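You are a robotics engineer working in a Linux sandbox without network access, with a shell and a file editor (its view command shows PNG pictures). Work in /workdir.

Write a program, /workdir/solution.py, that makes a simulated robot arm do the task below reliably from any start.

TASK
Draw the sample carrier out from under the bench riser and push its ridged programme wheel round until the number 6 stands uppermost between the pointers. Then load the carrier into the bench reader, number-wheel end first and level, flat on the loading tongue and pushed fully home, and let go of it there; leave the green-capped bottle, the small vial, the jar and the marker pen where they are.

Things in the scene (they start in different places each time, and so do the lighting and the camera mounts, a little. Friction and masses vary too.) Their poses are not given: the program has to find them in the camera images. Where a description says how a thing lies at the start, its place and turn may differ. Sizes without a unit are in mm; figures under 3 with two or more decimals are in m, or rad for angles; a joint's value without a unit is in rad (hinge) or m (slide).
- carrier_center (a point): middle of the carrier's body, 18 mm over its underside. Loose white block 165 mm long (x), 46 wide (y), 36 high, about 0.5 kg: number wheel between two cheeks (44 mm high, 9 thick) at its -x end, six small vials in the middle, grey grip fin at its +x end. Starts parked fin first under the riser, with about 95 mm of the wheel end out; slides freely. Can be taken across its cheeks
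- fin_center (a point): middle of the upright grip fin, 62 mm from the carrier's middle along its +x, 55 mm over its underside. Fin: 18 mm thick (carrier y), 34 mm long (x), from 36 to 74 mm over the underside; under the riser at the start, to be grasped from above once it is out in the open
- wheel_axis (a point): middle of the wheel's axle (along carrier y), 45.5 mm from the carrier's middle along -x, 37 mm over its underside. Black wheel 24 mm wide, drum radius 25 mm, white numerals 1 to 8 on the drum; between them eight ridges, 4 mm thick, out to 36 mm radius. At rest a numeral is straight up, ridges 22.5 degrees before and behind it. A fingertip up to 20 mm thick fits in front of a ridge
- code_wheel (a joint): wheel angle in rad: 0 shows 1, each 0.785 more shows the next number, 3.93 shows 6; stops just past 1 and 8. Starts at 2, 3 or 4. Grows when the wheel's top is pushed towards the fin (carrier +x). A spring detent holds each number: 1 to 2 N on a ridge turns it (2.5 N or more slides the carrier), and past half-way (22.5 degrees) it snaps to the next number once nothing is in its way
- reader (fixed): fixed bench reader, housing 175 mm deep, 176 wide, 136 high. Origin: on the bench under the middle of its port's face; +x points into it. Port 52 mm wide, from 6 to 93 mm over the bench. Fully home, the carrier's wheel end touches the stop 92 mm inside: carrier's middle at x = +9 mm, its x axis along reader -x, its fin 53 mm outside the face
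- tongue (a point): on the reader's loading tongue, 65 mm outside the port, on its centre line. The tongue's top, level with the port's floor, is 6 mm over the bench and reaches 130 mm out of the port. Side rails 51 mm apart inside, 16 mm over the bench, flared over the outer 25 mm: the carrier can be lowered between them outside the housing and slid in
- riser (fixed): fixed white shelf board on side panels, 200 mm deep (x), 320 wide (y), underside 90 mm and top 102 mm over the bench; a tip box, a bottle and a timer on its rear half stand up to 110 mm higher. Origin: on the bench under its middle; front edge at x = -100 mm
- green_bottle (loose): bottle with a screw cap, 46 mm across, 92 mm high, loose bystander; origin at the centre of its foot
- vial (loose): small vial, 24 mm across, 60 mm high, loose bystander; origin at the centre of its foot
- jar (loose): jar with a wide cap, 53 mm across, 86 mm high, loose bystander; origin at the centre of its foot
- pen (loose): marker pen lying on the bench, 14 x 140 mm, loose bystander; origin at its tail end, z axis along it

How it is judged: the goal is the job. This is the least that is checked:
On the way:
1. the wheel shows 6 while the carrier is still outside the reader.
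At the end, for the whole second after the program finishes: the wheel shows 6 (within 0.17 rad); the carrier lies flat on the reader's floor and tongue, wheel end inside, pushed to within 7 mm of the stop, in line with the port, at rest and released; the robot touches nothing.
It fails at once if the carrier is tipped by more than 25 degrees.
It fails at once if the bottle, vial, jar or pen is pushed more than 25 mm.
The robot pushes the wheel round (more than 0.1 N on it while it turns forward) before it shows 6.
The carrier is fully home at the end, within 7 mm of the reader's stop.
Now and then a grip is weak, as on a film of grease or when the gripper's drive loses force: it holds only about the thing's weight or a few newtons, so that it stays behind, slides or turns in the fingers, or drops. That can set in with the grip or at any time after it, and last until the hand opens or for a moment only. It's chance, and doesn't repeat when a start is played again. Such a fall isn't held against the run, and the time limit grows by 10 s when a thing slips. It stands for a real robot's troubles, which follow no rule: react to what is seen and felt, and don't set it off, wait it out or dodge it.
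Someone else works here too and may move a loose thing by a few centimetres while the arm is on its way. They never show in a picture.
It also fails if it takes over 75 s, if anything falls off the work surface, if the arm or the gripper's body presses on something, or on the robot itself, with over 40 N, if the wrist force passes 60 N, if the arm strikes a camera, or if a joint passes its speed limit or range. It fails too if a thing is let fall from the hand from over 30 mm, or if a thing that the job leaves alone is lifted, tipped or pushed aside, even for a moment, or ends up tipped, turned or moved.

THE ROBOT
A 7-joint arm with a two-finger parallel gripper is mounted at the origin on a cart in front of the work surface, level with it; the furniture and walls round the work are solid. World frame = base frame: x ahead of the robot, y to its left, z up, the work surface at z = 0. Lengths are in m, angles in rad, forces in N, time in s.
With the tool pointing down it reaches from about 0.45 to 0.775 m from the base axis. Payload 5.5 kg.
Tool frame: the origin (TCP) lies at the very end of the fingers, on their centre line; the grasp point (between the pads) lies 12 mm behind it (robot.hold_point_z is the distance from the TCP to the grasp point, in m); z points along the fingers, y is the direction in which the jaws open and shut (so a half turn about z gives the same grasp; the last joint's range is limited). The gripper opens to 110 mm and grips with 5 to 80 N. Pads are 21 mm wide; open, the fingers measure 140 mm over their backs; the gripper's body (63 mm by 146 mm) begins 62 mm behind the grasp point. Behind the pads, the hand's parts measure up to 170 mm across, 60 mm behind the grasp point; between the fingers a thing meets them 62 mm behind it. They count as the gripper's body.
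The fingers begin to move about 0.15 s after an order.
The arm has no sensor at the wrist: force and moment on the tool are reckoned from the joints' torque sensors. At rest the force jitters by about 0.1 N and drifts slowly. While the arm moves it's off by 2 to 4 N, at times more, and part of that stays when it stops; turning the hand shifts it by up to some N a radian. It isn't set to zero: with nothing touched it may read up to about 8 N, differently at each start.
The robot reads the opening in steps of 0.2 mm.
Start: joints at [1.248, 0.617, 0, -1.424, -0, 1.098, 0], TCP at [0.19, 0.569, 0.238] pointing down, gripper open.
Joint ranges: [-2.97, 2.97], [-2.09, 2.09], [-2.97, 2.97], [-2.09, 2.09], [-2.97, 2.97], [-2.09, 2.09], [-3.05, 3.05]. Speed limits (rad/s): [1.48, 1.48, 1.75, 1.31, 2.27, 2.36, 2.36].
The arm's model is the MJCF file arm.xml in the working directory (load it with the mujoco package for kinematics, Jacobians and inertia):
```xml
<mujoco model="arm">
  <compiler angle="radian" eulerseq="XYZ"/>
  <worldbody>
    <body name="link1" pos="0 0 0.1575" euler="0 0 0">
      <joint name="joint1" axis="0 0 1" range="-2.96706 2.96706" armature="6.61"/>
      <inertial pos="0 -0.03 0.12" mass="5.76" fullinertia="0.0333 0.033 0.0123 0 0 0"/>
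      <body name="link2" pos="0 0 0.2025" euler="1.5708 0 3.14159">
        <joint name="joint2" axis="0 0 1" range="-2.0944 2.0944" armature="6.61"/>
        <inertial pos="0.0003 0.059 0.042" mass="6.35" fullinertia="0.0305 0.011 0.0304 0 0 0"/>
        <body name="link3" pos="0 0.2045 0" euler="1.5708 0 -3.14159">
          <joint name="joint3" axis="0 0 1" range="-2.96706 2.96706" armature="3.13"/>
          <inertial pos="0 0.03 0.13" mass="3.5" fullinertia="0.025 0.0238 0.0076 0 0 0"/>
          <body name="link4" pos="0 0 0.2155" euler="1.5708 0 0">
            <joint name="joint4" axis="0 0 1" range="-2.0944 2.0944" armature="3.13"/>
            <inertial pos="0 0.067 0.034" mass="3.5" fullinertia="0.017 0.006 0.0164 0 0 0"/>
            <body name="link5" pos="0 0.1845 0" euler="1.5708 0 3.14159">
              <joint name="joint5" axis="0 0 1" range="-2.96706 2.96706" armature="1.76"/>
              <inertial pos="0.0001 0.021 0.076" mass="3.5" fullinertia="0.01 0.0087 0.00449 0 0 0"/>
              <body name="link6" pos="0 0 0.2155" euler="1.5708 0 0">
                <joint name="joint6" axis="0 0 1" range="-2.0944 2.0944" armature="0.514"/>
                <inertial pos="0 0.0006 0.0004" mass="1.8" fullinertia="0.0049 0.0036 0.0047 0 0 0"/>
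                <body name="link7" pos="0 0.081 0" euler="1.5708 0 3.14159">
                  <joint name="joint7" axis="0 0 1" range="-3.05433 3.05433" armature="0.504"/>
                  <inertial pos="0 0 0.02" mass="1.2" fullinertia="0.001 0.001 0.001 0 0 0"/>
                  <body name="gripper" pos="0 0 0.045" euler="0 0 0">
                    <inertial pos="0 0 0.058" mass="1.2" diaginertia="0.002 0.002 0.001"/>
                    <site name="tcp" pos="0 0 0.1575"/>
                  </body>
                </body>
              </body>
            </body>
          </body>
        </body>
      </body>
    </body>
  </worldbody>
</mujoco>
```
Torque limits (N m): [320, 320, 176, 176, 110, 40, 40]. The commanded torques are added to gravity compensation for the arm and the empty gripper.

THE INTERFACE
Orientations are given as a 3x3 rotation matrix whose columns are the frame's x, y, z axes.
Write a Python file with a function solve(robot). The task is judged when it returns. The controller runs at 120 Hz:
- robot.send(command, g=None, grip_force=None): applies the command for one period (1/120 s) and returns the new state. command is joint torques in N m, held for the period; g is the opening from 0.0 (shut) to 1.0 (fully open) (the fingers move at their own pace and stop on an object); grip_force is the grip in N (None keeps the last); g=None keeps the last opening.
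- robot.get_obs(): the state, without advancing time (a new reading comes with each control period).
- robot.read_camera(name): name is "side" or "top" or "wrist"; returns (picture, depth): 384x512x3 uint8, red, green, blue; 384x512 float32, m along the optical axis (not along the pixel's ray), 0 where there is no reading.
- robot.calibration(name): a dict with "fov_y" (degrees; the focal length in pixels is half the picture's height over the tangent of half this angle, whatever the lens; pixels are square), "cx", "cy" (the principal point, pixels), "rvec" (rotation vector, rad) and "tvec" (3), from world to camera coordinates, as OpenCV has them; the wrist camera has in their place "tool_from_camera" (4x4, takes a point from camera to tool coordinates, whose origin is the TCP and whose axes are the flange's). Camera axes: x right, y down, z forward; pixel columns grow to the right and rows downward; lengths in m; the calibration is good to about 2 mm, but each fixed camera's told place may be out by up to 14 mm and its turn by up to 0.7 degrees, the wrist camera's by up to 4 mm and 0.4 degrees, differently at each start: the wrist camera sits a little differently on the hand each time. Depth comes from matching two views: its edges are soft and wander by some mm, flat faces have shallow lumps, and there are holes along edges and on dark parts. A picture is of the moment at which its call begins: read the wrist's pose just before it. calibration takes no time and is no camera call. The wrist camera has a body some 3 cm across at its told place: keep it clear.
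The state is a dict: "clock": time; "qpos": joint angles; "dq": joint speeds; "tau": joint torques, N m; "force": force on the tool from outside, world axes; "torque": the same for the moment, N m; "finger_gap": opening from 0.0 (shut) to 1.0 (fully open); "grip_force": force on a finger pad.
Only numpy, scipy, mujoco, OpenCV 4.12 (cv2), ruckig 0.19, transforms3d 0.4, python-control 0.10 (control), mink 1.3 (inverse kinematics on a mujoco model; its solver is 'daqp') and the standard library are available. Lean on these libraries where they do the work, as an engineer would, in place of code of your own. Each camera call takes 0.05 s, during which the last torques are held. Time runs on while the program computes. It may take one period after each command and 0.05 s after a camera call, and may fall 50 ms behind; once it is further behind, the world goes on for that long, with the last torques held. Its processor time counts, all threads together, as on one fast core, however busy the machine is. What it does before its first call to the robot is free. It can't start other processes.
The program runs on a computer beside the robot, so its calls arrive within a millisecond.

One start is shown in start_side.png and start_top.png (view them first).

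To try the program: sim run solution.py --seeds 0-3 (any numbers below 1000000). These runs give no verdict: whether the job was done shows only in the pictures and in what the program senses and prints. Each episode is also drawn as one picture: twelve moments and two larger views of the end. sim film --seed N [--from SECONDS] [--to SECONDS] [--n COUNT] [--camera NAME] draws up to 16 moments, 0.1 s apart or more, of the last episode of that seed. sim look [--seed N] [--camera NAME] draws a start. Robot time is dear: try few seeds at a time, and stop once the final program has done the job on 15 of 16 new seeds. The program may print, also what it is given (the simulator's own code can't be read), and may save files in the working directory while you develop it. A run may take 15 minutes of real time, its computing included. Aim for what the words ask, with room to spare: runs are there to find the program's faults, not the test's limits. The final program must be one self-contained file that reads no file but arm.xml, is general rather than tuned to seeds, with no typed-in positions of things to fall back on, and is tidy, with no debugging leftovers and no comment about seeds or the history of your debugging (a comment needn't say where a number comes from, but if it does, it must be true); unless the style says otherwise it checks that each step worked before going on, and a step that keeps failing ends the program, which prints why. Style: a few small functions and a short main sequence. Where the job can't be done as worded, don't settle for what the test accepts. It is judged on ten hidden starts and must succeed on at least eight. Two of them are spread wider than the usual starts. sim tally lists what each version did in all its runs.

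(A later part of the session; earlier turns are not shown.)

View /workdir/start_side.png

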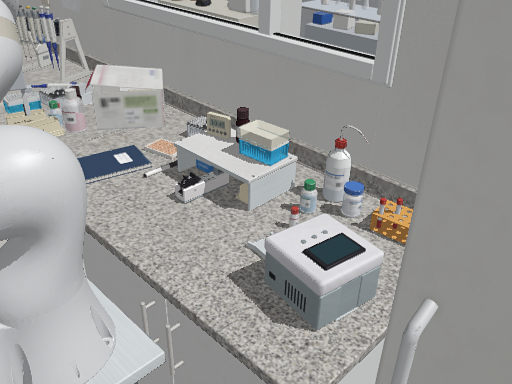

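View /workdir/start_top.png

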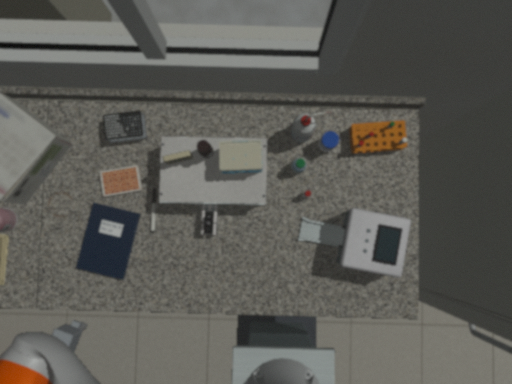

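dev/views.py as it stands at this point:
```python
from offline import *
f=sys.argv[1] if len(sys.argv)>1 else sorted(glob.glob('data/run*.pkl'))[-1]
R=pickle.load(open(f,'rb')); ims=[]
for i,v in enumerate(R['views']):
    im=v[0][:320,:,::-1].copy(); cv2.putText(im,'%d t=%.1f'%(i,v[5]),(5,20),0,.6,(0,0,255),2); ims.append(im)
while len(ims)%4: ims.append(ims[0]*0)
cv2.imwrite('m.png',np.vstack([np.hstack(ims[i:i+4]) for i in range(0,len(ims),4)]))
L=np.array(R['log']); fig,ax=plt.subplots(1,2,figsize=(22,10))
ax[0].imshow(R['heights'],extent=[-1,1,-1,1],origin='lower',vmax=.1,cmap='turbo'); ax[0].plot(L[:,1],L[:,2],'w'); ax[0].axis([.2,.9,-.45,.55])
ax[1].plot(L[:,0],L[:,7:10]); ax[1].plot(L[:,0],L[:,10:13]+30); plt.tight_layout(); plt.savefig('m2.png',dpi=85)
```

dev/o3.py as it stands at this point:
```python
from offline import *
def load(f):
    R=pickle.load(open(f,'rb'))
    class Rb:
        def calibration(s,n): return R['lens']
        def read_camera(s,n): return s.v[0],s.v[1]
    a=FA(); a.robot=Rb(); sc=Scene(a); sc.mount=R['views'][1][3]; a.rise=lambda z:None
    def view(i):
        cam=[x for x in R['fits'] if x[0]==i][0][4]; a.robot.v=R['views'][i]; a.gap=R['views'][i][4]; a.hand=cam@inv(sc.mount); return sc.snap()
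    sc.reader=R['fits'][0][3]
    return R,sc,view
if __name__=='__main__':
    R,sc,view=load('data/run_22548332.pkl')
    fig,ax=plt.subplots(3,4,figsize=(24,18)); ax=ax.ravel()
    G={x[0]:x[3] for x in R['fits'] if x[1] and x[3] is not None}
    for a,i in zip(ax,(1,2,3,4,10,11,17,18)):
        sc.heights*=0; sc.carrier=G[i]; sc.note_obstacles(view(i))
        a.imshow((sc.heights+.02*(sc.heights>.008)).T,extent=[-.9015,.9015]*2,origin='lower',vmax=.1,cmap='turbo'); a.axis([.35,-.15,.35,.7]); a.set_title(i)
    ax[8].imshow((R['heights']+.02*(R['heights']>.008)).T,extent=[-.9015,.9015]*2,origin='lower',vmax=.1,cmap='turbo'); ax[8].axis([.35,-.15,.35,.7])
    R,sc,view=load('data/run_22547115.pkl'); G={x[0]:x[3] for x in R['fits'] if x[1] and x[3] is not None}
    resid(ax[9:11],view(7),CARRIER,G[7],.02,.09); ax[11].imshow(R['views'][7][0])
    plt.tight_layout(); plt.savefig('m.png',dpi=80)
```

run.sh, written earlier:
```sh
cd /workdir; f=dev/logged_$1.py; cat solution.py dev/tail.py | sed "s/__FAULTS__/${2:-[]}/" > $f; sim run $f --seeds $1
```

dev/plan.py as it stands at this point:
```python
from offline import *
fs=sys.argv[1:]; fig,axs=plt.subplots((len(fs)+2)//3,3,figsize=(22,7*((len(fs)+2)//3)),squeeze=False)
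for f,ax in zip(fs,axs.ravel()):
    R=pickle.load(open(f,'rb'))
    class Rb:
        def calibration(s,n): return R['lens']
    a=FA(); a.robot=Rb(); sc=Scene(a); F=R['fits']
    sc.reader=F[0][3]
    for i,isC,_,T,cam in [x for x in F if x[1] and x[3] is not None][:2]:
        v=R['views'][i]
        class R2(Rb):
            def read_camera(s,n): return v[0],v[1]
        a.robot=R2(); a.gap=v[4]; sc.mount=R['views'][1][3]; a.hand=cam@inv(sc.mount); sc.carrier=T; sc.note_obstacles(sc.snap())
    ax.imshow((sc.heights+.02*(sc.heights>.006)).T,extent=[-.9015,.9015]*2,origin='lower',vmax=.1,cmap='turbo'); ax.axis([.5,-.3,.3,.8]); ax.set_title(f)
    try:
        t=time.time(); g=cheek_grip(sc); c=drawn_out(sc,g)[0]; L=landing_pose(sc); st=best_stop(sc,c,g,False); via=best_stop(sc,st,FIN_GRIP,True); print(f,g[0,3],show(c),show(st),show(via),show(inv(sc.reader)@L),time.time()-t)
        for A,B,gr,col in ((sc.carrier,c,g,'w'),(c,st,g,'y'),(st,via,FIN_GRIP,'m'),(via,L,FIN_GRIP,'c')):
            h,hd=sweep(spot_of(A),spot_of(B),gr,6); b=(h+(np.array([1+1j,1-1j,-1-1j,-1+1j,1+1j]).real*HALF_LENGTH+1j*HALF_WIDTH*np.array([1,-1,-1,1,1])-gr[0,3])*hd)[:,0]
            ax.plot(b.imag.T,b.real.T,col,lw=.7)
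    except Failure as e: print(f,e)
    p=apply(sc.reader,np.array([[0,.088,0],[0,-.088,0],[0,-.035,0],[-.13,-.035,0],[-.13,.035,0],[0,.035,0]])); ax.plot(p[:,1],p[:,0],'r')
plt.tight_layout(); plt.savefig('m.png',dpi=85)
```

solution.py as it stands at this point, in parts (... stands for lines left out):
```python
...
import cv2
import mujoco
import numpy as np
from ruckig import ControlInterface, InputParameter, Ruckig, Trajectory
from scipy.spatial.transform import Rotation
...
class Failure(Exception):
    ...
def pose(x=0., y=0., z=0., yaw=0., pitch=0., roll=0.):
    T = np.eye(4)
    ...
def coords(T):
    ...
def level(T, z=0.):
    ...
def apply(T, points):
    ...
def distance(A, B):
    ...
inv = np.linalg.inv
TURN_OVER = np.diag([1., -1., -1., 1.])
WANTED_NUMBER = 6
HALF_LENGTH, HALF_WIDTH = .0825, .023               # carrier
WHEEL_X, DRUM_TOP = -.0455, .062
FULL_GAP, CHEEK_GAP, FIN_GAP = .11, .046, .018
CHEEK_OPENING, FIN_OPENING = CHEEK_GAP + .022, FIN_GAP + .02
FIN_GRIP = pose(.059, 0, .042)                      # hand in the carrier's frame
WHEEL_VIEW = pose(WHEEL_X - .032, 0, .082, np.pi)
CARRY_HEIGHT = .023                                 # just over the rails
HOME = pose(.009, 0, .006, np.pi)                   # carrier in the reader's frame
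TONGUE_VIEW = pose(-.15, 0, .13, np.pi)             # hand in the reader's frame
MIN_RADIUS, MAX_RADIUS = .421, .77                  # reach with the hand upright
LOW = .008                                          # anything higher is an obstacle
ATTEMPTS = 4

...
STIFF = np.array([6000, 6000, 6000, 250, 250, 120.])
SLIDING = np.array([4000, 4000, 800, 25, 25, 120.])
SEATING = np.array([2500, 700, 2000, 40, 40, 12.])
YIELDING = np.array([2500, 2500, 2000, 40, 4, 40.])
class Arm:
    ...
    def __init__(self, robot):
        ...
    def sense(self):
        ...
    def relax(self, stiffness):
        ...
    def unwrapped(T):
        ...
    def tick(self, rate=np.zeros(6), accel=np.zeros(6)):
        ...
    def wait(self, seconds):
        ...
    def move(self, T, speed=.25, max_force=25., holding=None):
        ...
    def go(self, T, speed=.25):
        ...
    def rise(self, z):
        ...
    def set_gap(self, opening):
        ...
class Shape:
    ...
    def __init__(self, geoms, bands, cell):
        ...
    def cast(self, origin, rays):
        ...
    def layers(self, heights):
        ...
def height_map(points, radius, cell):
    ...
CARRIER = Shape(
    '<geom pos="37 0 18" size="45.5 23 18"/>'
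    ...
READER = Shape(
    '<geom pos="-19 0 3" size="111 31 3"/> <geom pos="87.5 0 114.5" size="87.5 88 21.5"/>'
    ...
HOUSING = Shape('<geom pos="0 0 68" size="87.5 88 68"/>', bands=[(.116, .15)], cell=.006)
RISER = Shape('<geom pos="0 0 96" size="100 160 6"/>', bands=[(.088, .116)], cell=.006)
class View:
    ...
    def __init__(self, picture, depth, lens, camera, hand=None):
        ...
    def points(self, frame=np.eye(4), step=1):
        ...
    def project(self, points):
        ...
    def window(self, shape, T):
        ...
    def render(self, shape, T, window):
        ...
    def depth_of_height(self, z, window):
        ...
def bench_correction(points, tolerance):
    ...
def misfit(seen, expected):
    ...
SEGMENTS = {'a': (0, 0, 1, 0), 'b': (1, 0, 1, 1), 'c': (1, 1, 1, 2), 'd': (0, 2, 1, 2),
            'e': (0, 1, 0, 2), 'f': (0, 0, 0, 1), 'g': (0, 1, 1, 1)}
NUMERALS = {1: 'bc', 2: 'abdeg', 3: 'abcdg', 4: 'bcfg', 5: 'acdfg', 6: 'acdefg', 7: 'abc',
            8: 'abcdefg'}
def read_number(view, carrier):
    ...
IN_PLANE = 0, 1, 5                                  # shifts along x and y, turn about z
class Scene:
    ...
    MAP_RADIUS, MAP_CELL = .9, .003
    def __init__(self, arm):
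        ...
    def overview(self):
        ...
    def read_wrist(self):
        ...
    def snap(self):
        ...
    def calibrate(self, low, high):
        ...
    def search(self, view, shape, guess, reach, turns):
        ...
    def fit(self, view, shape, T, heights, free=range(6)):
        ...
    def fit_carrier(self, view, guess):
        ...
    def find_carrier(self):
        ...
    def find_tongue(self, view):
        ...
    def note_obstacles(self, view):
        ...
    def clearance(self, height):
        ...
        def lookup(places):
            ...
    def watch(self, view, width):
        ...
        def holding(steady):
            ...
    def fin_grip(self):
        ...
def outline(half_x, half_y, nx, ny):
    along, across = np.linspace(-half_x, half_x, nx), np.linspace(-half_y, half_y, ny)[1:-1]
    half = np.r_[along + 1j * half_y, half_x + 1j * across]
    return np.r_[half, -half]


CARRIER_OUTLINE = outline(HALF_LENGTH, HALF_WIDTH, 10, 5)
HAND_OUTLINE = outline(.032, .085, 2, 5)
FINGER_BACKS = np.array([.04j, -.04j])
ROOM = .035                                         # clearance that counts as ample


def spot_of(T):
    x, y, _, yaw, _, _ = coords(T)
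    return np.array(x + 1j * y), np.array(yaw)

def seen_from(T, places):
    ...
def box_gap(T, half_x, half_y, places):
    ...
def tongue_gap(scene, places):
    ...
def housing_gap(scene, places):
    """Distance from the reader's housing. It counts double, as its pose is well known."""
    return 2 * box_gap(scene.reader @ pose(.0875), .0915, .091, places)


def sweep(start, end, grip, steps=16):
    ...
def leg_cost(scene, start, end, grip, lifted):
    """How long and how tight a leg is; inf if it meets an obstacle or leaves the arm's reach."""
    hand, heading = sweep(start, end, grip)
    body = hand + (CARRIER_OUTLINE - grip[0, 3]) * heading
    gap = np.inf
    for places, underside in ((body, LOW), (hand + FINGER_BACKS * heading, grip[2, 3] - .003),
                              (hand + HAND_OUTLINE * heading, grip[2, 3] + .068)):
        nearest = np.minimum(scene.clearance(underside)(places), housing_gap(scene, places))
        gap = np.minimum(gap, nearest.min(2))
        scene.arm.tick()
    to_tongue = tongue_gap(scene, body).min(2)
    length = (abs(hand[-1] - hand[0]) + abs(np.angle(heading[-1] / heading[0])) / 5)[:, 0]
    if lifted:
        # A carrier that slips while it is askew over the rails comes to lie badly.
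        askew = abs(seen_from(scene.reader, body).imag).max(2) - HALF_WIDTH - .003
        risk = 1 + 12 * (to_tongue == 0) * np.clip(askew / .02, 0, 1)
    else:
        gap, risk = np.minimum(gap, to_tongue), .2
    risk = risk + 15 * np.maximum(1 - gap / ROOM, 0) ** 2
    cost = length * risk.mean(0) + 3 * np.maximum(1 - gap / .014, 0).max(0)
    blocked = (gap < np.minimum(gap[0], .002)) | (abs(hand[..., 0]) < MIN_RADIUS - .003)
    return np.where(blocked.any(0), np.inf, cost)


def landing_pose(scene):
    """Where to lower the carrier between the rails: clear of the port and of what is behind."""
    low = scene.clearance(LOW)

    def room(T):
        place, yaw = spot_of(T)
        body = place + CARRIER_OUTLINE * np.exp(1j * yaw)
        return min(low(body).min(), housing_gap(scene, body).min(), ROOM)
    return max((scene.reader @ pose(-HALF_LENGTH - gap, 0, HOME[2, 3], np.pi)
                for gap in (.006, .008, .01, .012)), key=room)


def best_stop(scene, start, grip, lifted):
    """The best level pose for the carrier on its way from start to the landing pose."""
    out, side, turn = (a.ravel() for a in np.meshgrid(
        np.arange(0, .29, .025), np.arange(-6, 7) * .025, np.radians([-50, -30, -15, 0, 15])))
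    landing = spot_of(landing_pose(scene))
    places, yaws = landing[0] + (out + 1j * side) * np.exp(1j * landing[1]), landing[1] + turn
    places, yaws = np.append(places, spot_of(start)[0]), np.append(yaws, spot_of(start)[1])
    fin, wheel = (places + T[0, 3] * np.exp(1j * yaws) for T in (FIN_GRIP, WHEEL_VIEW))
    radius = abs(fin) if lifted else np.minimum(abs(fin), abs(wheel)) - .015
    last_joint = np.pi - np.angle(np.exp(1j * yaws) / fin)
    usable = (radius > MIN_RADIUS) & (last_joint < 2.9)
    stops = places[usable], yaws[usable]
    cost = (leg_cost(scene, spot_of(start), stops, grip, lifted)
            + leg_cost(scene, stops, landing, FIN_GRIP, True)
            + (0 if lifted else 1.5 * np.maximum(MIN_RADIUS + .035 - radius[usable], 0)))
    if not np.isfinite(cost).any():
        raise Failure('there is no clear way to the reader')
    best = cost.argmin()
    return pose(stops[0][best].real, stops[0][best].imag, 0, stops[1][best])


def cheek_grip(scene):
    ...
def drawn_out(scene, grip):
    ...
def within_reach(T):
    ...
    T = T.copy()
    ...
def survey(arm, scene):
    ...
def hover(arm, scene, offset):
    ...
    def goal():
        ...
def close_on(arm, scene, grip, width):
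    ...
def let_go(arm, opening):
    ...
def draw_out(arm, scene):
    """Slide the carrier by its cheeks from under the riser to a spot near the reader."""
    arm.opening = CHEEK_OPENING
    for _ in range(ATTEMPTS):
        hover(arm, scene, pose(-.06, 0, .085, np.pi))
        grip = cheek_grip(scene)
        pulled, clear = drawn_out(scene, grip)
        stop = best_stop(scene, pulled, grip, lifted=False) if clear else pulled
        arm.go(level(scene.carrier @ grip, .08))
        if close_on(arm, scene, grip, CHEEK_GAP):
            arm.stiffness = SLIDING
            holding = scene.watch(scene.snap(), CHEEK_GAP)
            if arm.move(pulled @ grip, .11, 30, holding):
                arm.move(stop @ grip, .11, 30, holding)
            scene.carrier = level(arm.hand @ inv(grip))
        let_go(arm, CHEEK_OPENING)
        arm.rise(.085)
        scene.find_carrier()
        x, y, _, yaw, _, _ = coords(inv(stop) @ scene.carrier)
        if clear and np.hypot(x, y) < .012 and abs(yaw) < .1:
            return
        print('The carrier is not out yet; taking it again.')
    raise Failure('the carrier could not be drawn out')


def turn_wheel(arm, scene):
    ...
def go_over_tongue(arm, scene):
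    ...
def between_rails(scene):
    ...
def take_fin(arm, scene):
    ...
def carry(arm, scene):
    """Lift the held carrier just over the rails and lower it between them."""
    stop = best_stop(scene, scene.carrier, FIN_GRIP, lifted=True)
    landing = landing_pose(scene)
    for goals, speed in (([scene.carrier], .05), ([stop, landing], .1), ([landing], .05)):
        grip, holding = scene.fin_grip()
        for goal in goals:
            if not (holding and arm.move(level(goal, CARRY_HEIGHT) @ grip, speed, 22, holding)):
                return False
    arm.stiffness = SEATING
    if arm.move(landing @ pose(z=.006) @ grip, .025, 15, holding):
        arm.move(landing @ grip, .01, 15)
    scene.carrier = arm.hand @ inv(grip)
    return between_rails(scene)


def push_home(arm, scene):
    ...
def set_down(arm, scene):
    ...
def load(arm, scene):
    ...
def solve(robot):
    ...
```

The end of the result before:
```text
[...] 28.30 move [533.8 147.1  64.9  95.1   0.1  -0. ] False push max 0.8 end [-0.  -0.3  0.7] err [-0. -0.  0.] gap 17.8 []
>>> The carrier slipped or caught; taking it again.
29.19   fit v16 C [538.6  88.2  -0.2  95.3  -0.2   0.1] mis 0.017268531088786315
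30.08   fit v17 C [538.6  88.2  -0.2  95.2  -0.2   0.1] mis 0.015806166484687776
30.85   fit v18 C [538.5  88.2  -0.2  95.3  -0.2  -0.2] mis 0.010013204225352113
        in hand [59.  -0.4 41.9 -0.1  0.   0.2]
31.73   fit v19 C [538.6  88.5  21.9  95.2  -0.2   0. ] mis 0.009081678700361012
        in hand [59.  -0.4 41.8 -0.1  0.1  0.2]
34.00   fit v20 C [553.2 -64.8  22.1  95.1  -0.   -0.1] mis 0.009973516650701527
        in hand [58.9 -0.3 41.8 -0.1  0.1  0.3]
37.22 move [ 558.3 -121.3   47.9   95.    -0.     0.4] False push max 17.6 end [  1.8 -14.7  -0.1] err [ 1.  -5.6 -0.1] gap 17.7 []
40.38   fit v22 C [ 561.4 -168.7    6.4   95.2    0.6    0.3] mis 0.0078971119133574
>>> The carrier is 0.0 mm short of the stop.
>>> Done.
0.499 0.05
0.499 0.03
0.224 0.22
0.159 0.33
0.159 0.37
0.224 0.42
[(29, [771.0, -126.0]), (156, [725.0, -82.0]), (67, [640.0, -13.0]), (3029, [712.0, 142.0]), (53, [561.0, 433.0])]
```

```bash
cd /workdir; python -c "
import pickle,numpy as np
L=np.array(pickle.load(open('data/run_22667093.pkl','rb'))['log']); print(L[(L[:,0]>27.6)&(L[:,0]<28.7)][::8][:,[0,-1]].round(1).tolist())"; awk 'length>100{print FNR": "length}' solution.py; md5sum solution.py; sim run solution.py --seeds 200-203 | grep -vE "drawn|shows [2-5]|printed"
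```

```text
[[27.6, 0.0], [27.7, 0.0], [27.7, 0.0], [27.8, 0.0], [27.9, 70.0], [27.9, 70.0], [28.0, 70.0], [28.1, 24.2], [28.1, 19.0], [28.3, 18.8], [28.4, 18.8], [28.4, 18.8], [28.5, 18.8], [28.6, 18.8], [28.6, 18.8]]
cd9526016a72f464ccc28921678a4f70  solution.py
seed 200: ran (45.22 s, 0.41 s of it while the program computed)
  peaks (forces smoothed over 0.04 s; joint_speed as a share of its limit): {'wrist_N': 17.24, 'joint_speed': 0.67}
    The wheel shows 6
    The carrier slipped or caught; taking it again.
    The carrier is 0.0 mm short of the stop.
    Done.
seed 201: ran (7.98 s, 0.05 s of it while the program computed)
  peaks (forces smoothed over 0.04 s; joint_speed as a share of its limit): {'wrist_N': 2.42, 'joint_speed': 0.55}
    Stopped: there is no clear way to the reader
seed 202: ran (46.3 s, 0.42 s of it while the program computed)
  peaks (forces smoothed over 0.04 s; joint_speed as a share of its limit): {'wrist_N': 17.15, 'joint_speed': 0.67}
    The carrier is not out yet; taking it again.
    The wheel shows 6
    The carrier is 0.0 mm short of the stop.
    Done.
seed 203: ran (40.69 s, 0.32 s of it while the program computed)
  peaks (forces smoothed over 0.04 s; joint_speed as a share of its limit): {'wrist_N': 16.9, 'joint_speed': 0.62}
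    The wheel shows 6
    The carrier is 0.0 mm short of the stop.
    Done.
4 run
```

```bash
cd /workdir; bash dev/run.sh 201 | grep -v drawn; f=$(ls -t data/run*.txt | head -1); cat $f; sed -i "s/sc.mount=R\['views'\]\[1\]\[3\]/sc.mount=R['views'][-1][3]/" dev/plan.py dev/o3.py; python dev/views.py ${f%txt}pkl; cp m.png m3.png; python dev/plan.py ${f%txt}pkl
```

View /workdir/m.png

View /workdir/m3.png

```text
seed 201: ran (7.98 s, 0.05 s of it while the program computed)
  peaks (forces smoothed over 0.04 s; joint_speed as a share of its limit): {'wrist_N': 2.42, 'joint_speed': 0.55}
  printed:
    Stopped: there is no clear way to the reader
    data/run_22680675 t=6.7
1 run
 0.38 move [529.4  93.1 200.  180.    0.    0. ] True push max 8.7 end [ 1.4 -0.7 -0.2] err [ 0.5 -0.4 -0.1] gap 110.0 []
 2.52 move [ 529.4   93.1  360.  -180.     0.     0. ] True push max 3.2 end [ 0.6 -0.1  1. ] err [0.1 0.  0.2] gap 110.0 []
calib 0.9985090661258492 [-0.1  0.1  2.3  0.3 -0.  -0.2]
 4.07   fit v2 R [ 601.2 -207.6    0.   -97.3    0.     0. ] mis 0.0011074197120708748
 4.42   fit v3 C [636.8 281.9   0.   -7.7   0.    0. ] mis 0.008635578583765112
 4.42 move [577.3 289.9  85.  172.4   0.    0. ] True push max 6.5 end [ 1.9  1.5 -1.8] err [ 0.5  0.4 -0.3] gap 68.0 []
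 6.38   fit v4 C [637.  282.7   0.   -7.    0.    0. ] mis 0.011882308562806488
>>> Stopped: there is no clear way to the reader
data/run_22680675.pkl there is no clear way to the reader
```

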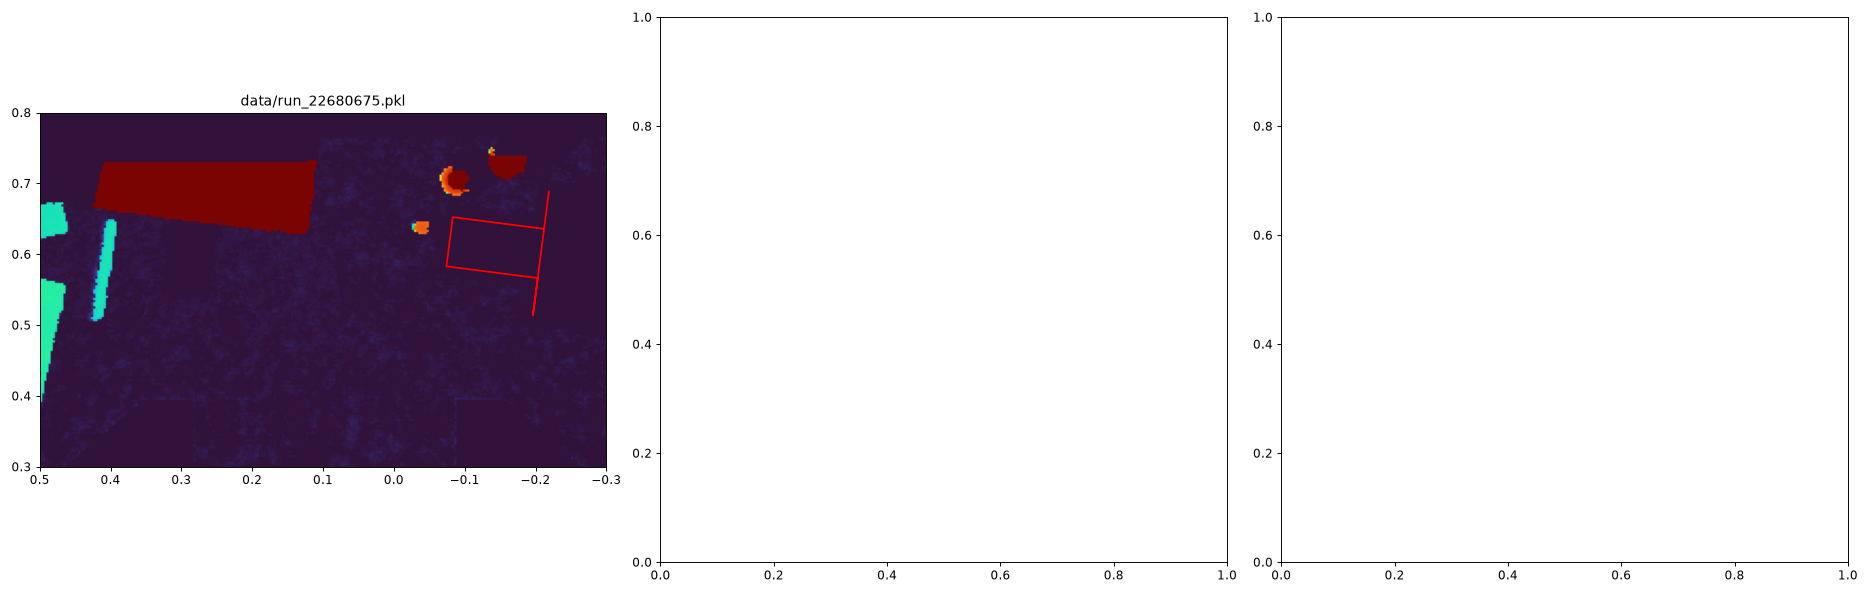

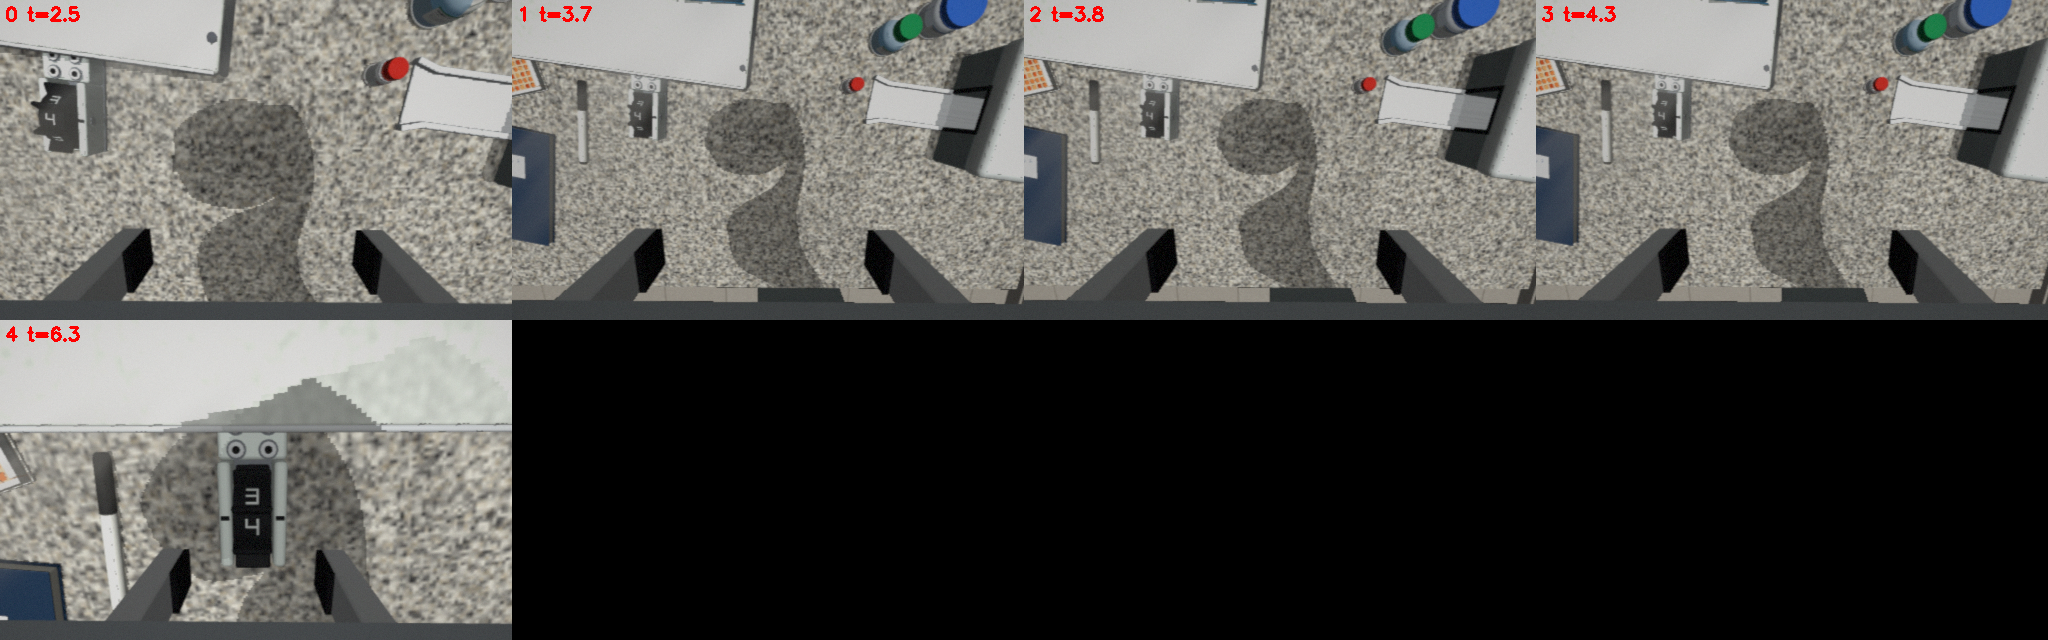

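```bash
cd /workdir; python - <<'E'
exec(open('dev/ed.py').read())
rep("CARRY_HEIGHT = .023                                 # just over the rails","CARRY_HEIGHT = .0215                                # over the rails, under the port's top\nPORT_LIP = .004                                     # the port's frame stands out of the face")
between("def landing_pose","    out, side, turn",'''def way_in(scene):
    """Poses of the carrier that end where it can be lowered between the rails.

    That is just outside the port if there is room. If something stands too close behind the
    tongue, the wheel end is put into the port at a slant and the fin end is then swung in.
    """
    low = scene.clearance(LOW)

    def nose_at(depth, side=0., slant=0.):
        return scene.reader @ pose(depth, side, HOME[2, 3], np.pi + slant) @ pose(HALF_LENGTH)

    def room(poses):
        scene.arm.tick()
        legs = (sweep(spot_of(a), spot_of(b), FIN_GRIP, 6) for a, b in zip(poses, poses[1:]))
        return min(low(hand + (CARRIER_OUTLINE - FIN_GRIP[0, 3]) * heading).min()
                   for hand, heading in legs)

    ways = [(min(room(2 * [nose_at(-gap)]), 2 * (gap - PORT_LIP)), [nose_at(-gap)])
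            for gap in (.012, .01, .008, .006)]
    if max(score for score, _ in ways) < .01:
        for depth in np.arange(-.002, .023, .004):
            for slant in np.radians([-17, -14, -11, -8, -5, 5, 8, 11, 14, 17]):
                widening = (depth + PORT_LIP) * np.tan(slant)
                if abs(widening) < .005:            # the port is 6 mm wider than the carrier
                    outside = -2 * PORT_LIP - HALF_WIDTH * abs(np.sin(slant))
                    poses = [nose_at(outside, widening / 2, slant),
                             nose_at(depth, widening / 2, slant), nose_at(depth)]
                    ways.append((min(room(poses), .012) - abs(widening) / 2, poses))
    poses = max(ways, key=lambda way: way[0])[1]
    if room(poses[:1] + poses) < .003:
        raise Failure("something stands too close to the reader's tongue")
    return poses


def best_stop(scene, start, end, grip, lifted):
    """The best level pose for the carrier on its way from start to end. It gets there in the
    given grip, slid or lifted, and goes on from there lifted by the fin."""
''')
rep("    landing = spot_of(landing_pose(scene))\n    places, yaws = landing[0] + (out + 1j * side) * np.exp(1j * landing[1]), landing[1] + turn\n","    place, yaw = spot_of(end)\n    places, yaws = place + (out + 1j * side) * np.exp(1j * yaw), yaw + turn\n")
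rep("leg_cost(scene, stops, landing, FIN_GRIP, True)","leg_cost(scene, stops, spot_of(end), FIN_GRIP, True)")
rep("best_stop(scene, pulled, grip, lifted=False) if","best_stop(scene, pulled, way_in(scene)[0], grip, lifted=False) if")
between("    stop = best_stop(scene, scene.carrier, FIN_GRIP","        grip, holding = scene.fin_grip()",'''    way = way_in(scene)
    stop, landing = best_stop(scene, scene.carrier, way[0], FIN_GRIP, lifted=True), way[-1]
    for goals, speed in (([scene.carrier], .05), ([stop, way[0]], .1), (way, .025)):
''')
rep(".0915, .091, places)",".0875 + PORT_LIP, .091, places)")
save()
E
sed -i 's/L=landing_pose(sc); st=best_stop(sc,c,g,False); via=best_stop(sc,st,FIN_GRIP,True);/W=way_in(sc); L=W[0]; st=best_stop(sc,c,L,g,False); via=best_stop(sc,st,L,FIN_GRIP,True); print([show(inv(sc.reader)@w@pose(-HALF_LENGTH)) for w in W]);/; s/(via,L,FIN_GRIP,.c.)):/(via,L,FIN_GRIP,"c"),*[(a_,b_,FIN_GRIP,"g") for a_,b_ in zip(W,W[1:])]):/' dev/plan.py
python dev/plan.py data/run_22680675.pkl data/run_2251012.pkl data/run_22667093.pkl; python -c "
import cv2; im=cv2.imread('m.png'); cv2.imwrite('m.png',cv2.resize(im[80:500,:1250],None,fx=1.6,fy=1.6))"
```

View /workdir/m.png

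```text
[array([ -12.39,    2.14,    6.  , -169.01,    0.  ,    0.  ]), array([  18.  ,    2.14,    6.  , -169.01,    0.  ,    0.  ]), array([ 18.  ,  -0.  ,   6.  , 180.01,   0.  ,   0.  ])]
data/run_22680675.pkl -0.04 [533.82 295.32   0.    -6.99   0.     0.  ] [445.06 -48.08   0.    93.69   0.     0.  ] [445.06 -48.08   0.    93.69   0.     0.  ] [ -93.37  -13.6     6.   -169.01    0.      0.  ] 0.15711545944213867
[array([-12.  ,  -0.  ,   6.  , 180.01,   0.  ,   0.  ])]
data/run_2251012.pkl -0.04 [509.78 150.39   0.     7.74   0.     0.  ] [502.22 -92.53   0.    81.25   0.     0.  ] [502.22 -92.53   0.    81.25   0.     0.  ] [-94.5    0.     6.   180.01   0.     0.  ] 0.12478947639465332
[array([-12.  ,  -0.  ,   6.  , 180.01,   0.  ,   0.  ])]
data/run_22667093.pkl -0.045 [558.92 121.28   0.     1.02   0.     0.  ] [538.6   86.65   0.    95.55   0.     0.  ] [550.69 -37.76   0.    95.55   0.     0.  ] [-94.5    0.     6.   180.01   0.     0.  ] 0.11623692512512207
```

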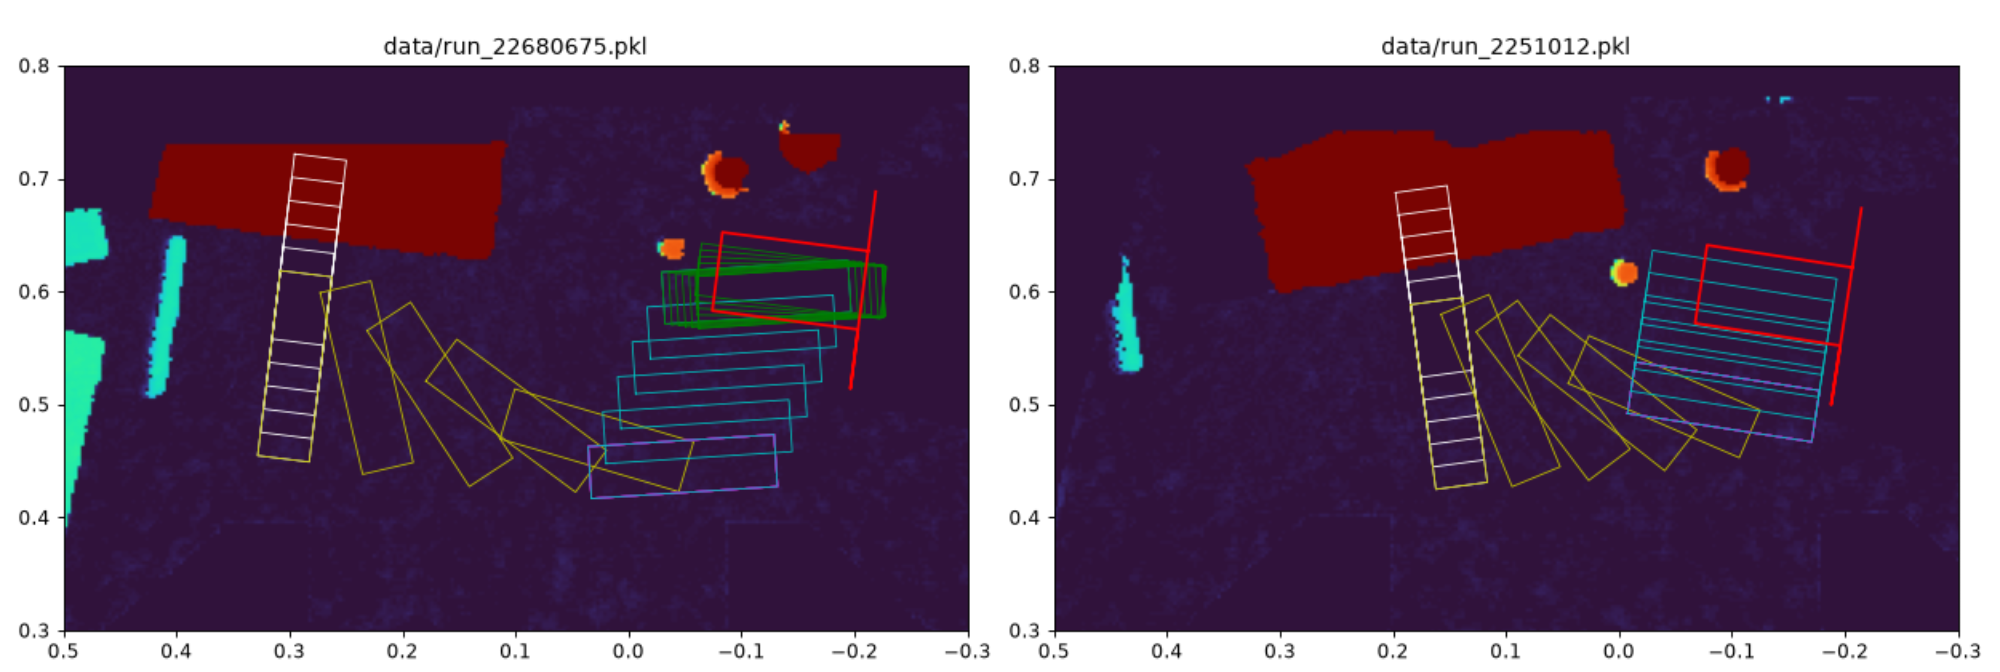

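```bash
cd /workdir; bash dev/run.sh 201 | grep -v drawn; awk '/wheel shows 6/{p=1} p' $(ls -t data/run*.txt | head -1) | cut -c1-170; sim tally | tail -3;  sim film --seed 201 --from 28 --to 37 --n 16 --camera wrist | tee o30; cp $(cut -d' ' -f2 o30) m2.png
```

View /workdir/m2.png

```text
seed 201: ran (30.31 s, 0.17 s of it while the program computed)
  peaks (forces smoothed over 0.04 s; joint_speed as a share of its limit): {'wrist_N': 9.6, 'joint_speed': 0.71}
  printed:
    The wheel shows 4
    The wheel shows 5
    The wheel shows 6
    Stopped: there is no clear way to the reader
    data/run_22692617 t=29.0
1 run
>>> The wheel shows 6
21.42 move [ 449.5 -119.4  130.   -86.7    0.     0. ] True push max 2.9 end [-0.9  0.2  1.9] err [-0.1 -0.   0.3] gap 38.0 []
22.01 move [620.3 -58.9 130.   82.7   0.    0. ] True push max 4.1 end [ 0.5  0.1 -0.3] err [ 0.4  0.1 -0.1] gap 38.0 []
24.88   fit v11 R [ 601.7 -206.8    0.   -97.1    0.     0. ] mis 0.0009408321137361488
24.89 move [441.6  16.9 105.   93.4   0.    0. ] True push max 8.8 end [-2.   0.8  0.7] err [-0.7  0.2  0.2] gap 38.0 []
26.26   fit v12 C [444.8 -41.6  -0.3  93.5  -0.2  -0.1] mis 0.012032459658613935
26.27 move [441.2  17.2  41.9  93.5  -0.2  -0.1] True push max 2.5 end [ 0.4 -0.2 -1.3] err [ 0.  -0.  -0.2] gap 38.0 []
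27.71   fit v13 C [445.  -41.5  -0.2  93.4  -0.3   0. ] mis 0.01372082426206268
>>> Stopped: there is no clear way to the reader
version 17, solution.py: 4 runs, on seeds 200-203; peak wrist force 17 N, highest fall 0 mm, largest shift of a thing to be left alone 1 mm
version 18, dev/logged_201_3121.py: 1 runs, on seeds 201; peak wrist force 10 N, highest fall 0 mm, largest shift of a thing to be left alone 1 mm
The program as it stands hasn't run.
picture: /workdir/pics/part_2_201.png
```

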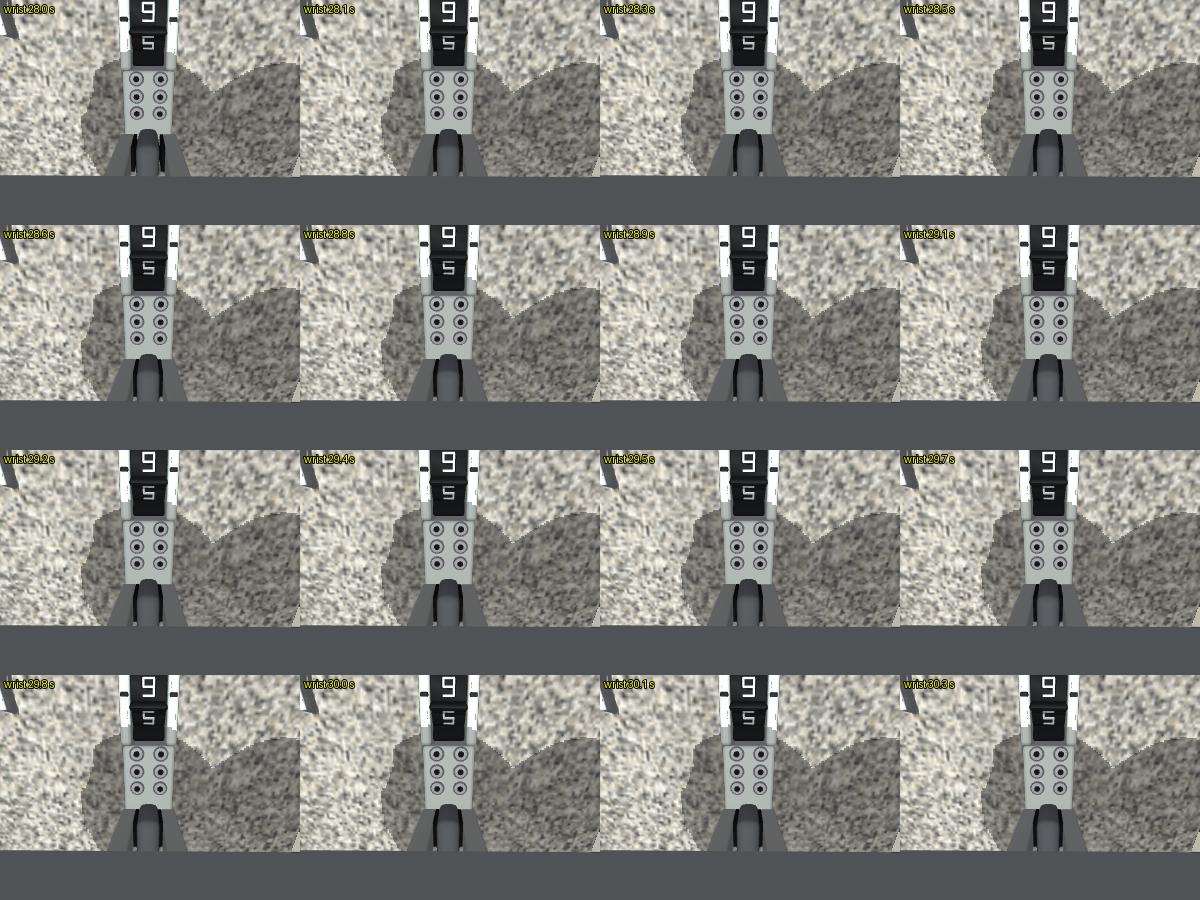

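```bash
cd /workdir; cat > dev/o9.py <<'E'
from o3 import *
R,sc,view=load('data/run_22692617.pkl'); sc.heights=R['heights']; sc.reader=[f for f in R['fits'] if not f[1]][-1][3]; sc.carrier=R['fits'][-1][3]
W=way_in(sc); print([show(inv(sc.reader)@w@pose(-HALF_LENGTH)) for w in W])
p,y=spot_of(W[0]); e=np.exp(1j*y); print('body',sc.clearance(LOW)(p+CARRIER_OUTLINE*e).min(),'finger',sc.clearance(.039)(p+(.059+np.array([.04j,-.04j]))*e),'hand',sc.clearance(.11)(p+(.059+HAND_OUTLINE)*e).min())
try: print(show(best_stop(sc,sc.carrier,W[0],FIN_GRIP,True)))
except Failure as e: print(e)
for w in W: p,y=spot_of(w); b=p+CARRIER_OUTLINE*np.exp(1j*y); plt.plot(b.imag,b.real,'.'); print(sc.clearance(LOW)(b).min())
plt.imshow((sc.heights+.02*(sc.heights>.008)).T,extent=[-.9015,.9015]*2,origin='lower',vmax=.14,cmap='turbo'); plt.axis([.1,-.25,.5,.78]); plt.savefig('m.png',dpi=130)
E
python dev/o9.py; python - <<'E'
exec(open('dev/ed.py').read())
rep("FINGER_BACKS = np.array([.04j, -.04j])\n","")
rep("    gap = np.inf\n","    fingers = np.array([1j, -1j]) * ((FIN_GAP if lifted else CHEEK_OPENING) / 2 + .015)\n    gap = np.inf\n")
rep("hand + FINGER_BACKS * heading","hand + fingers * heading")
save()
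E
python dev/o9.py
```

View /workdir/m.png

```text
[array([ -12.39,    2.14,    6.  , -169.01,    0.  ,    0.  ]), array([  18.  ,    2.14,    6.  , -169.01,    0.  ,    0.  ]), array([ 18.  ,   0.  ,   6.  , 180.01,   0.  ,   0.  ])]
body 0.0080907 finger [0.08 0.  ] hand 1.020847e+36
there is no clear way to the reader
0.0080907
0.0195
0.0105
[array([ -12.39,    2.14,    6.  , -169.01,    0.  ,    0.  ]), array([  18.  ,    2.14,    6.  , -169.01,    0.  ,    0.  ]), array([ 18.  ,   0.  ,   6.  , 180.01,   0.  ,   0.  ])]
body 0.0080907 finger [0.08 0.  ] hand 1.020847e+36
[469.93 -46.15   0.    93.9    0.     0.  ]
0.0080907
0.0195
0.0105
```

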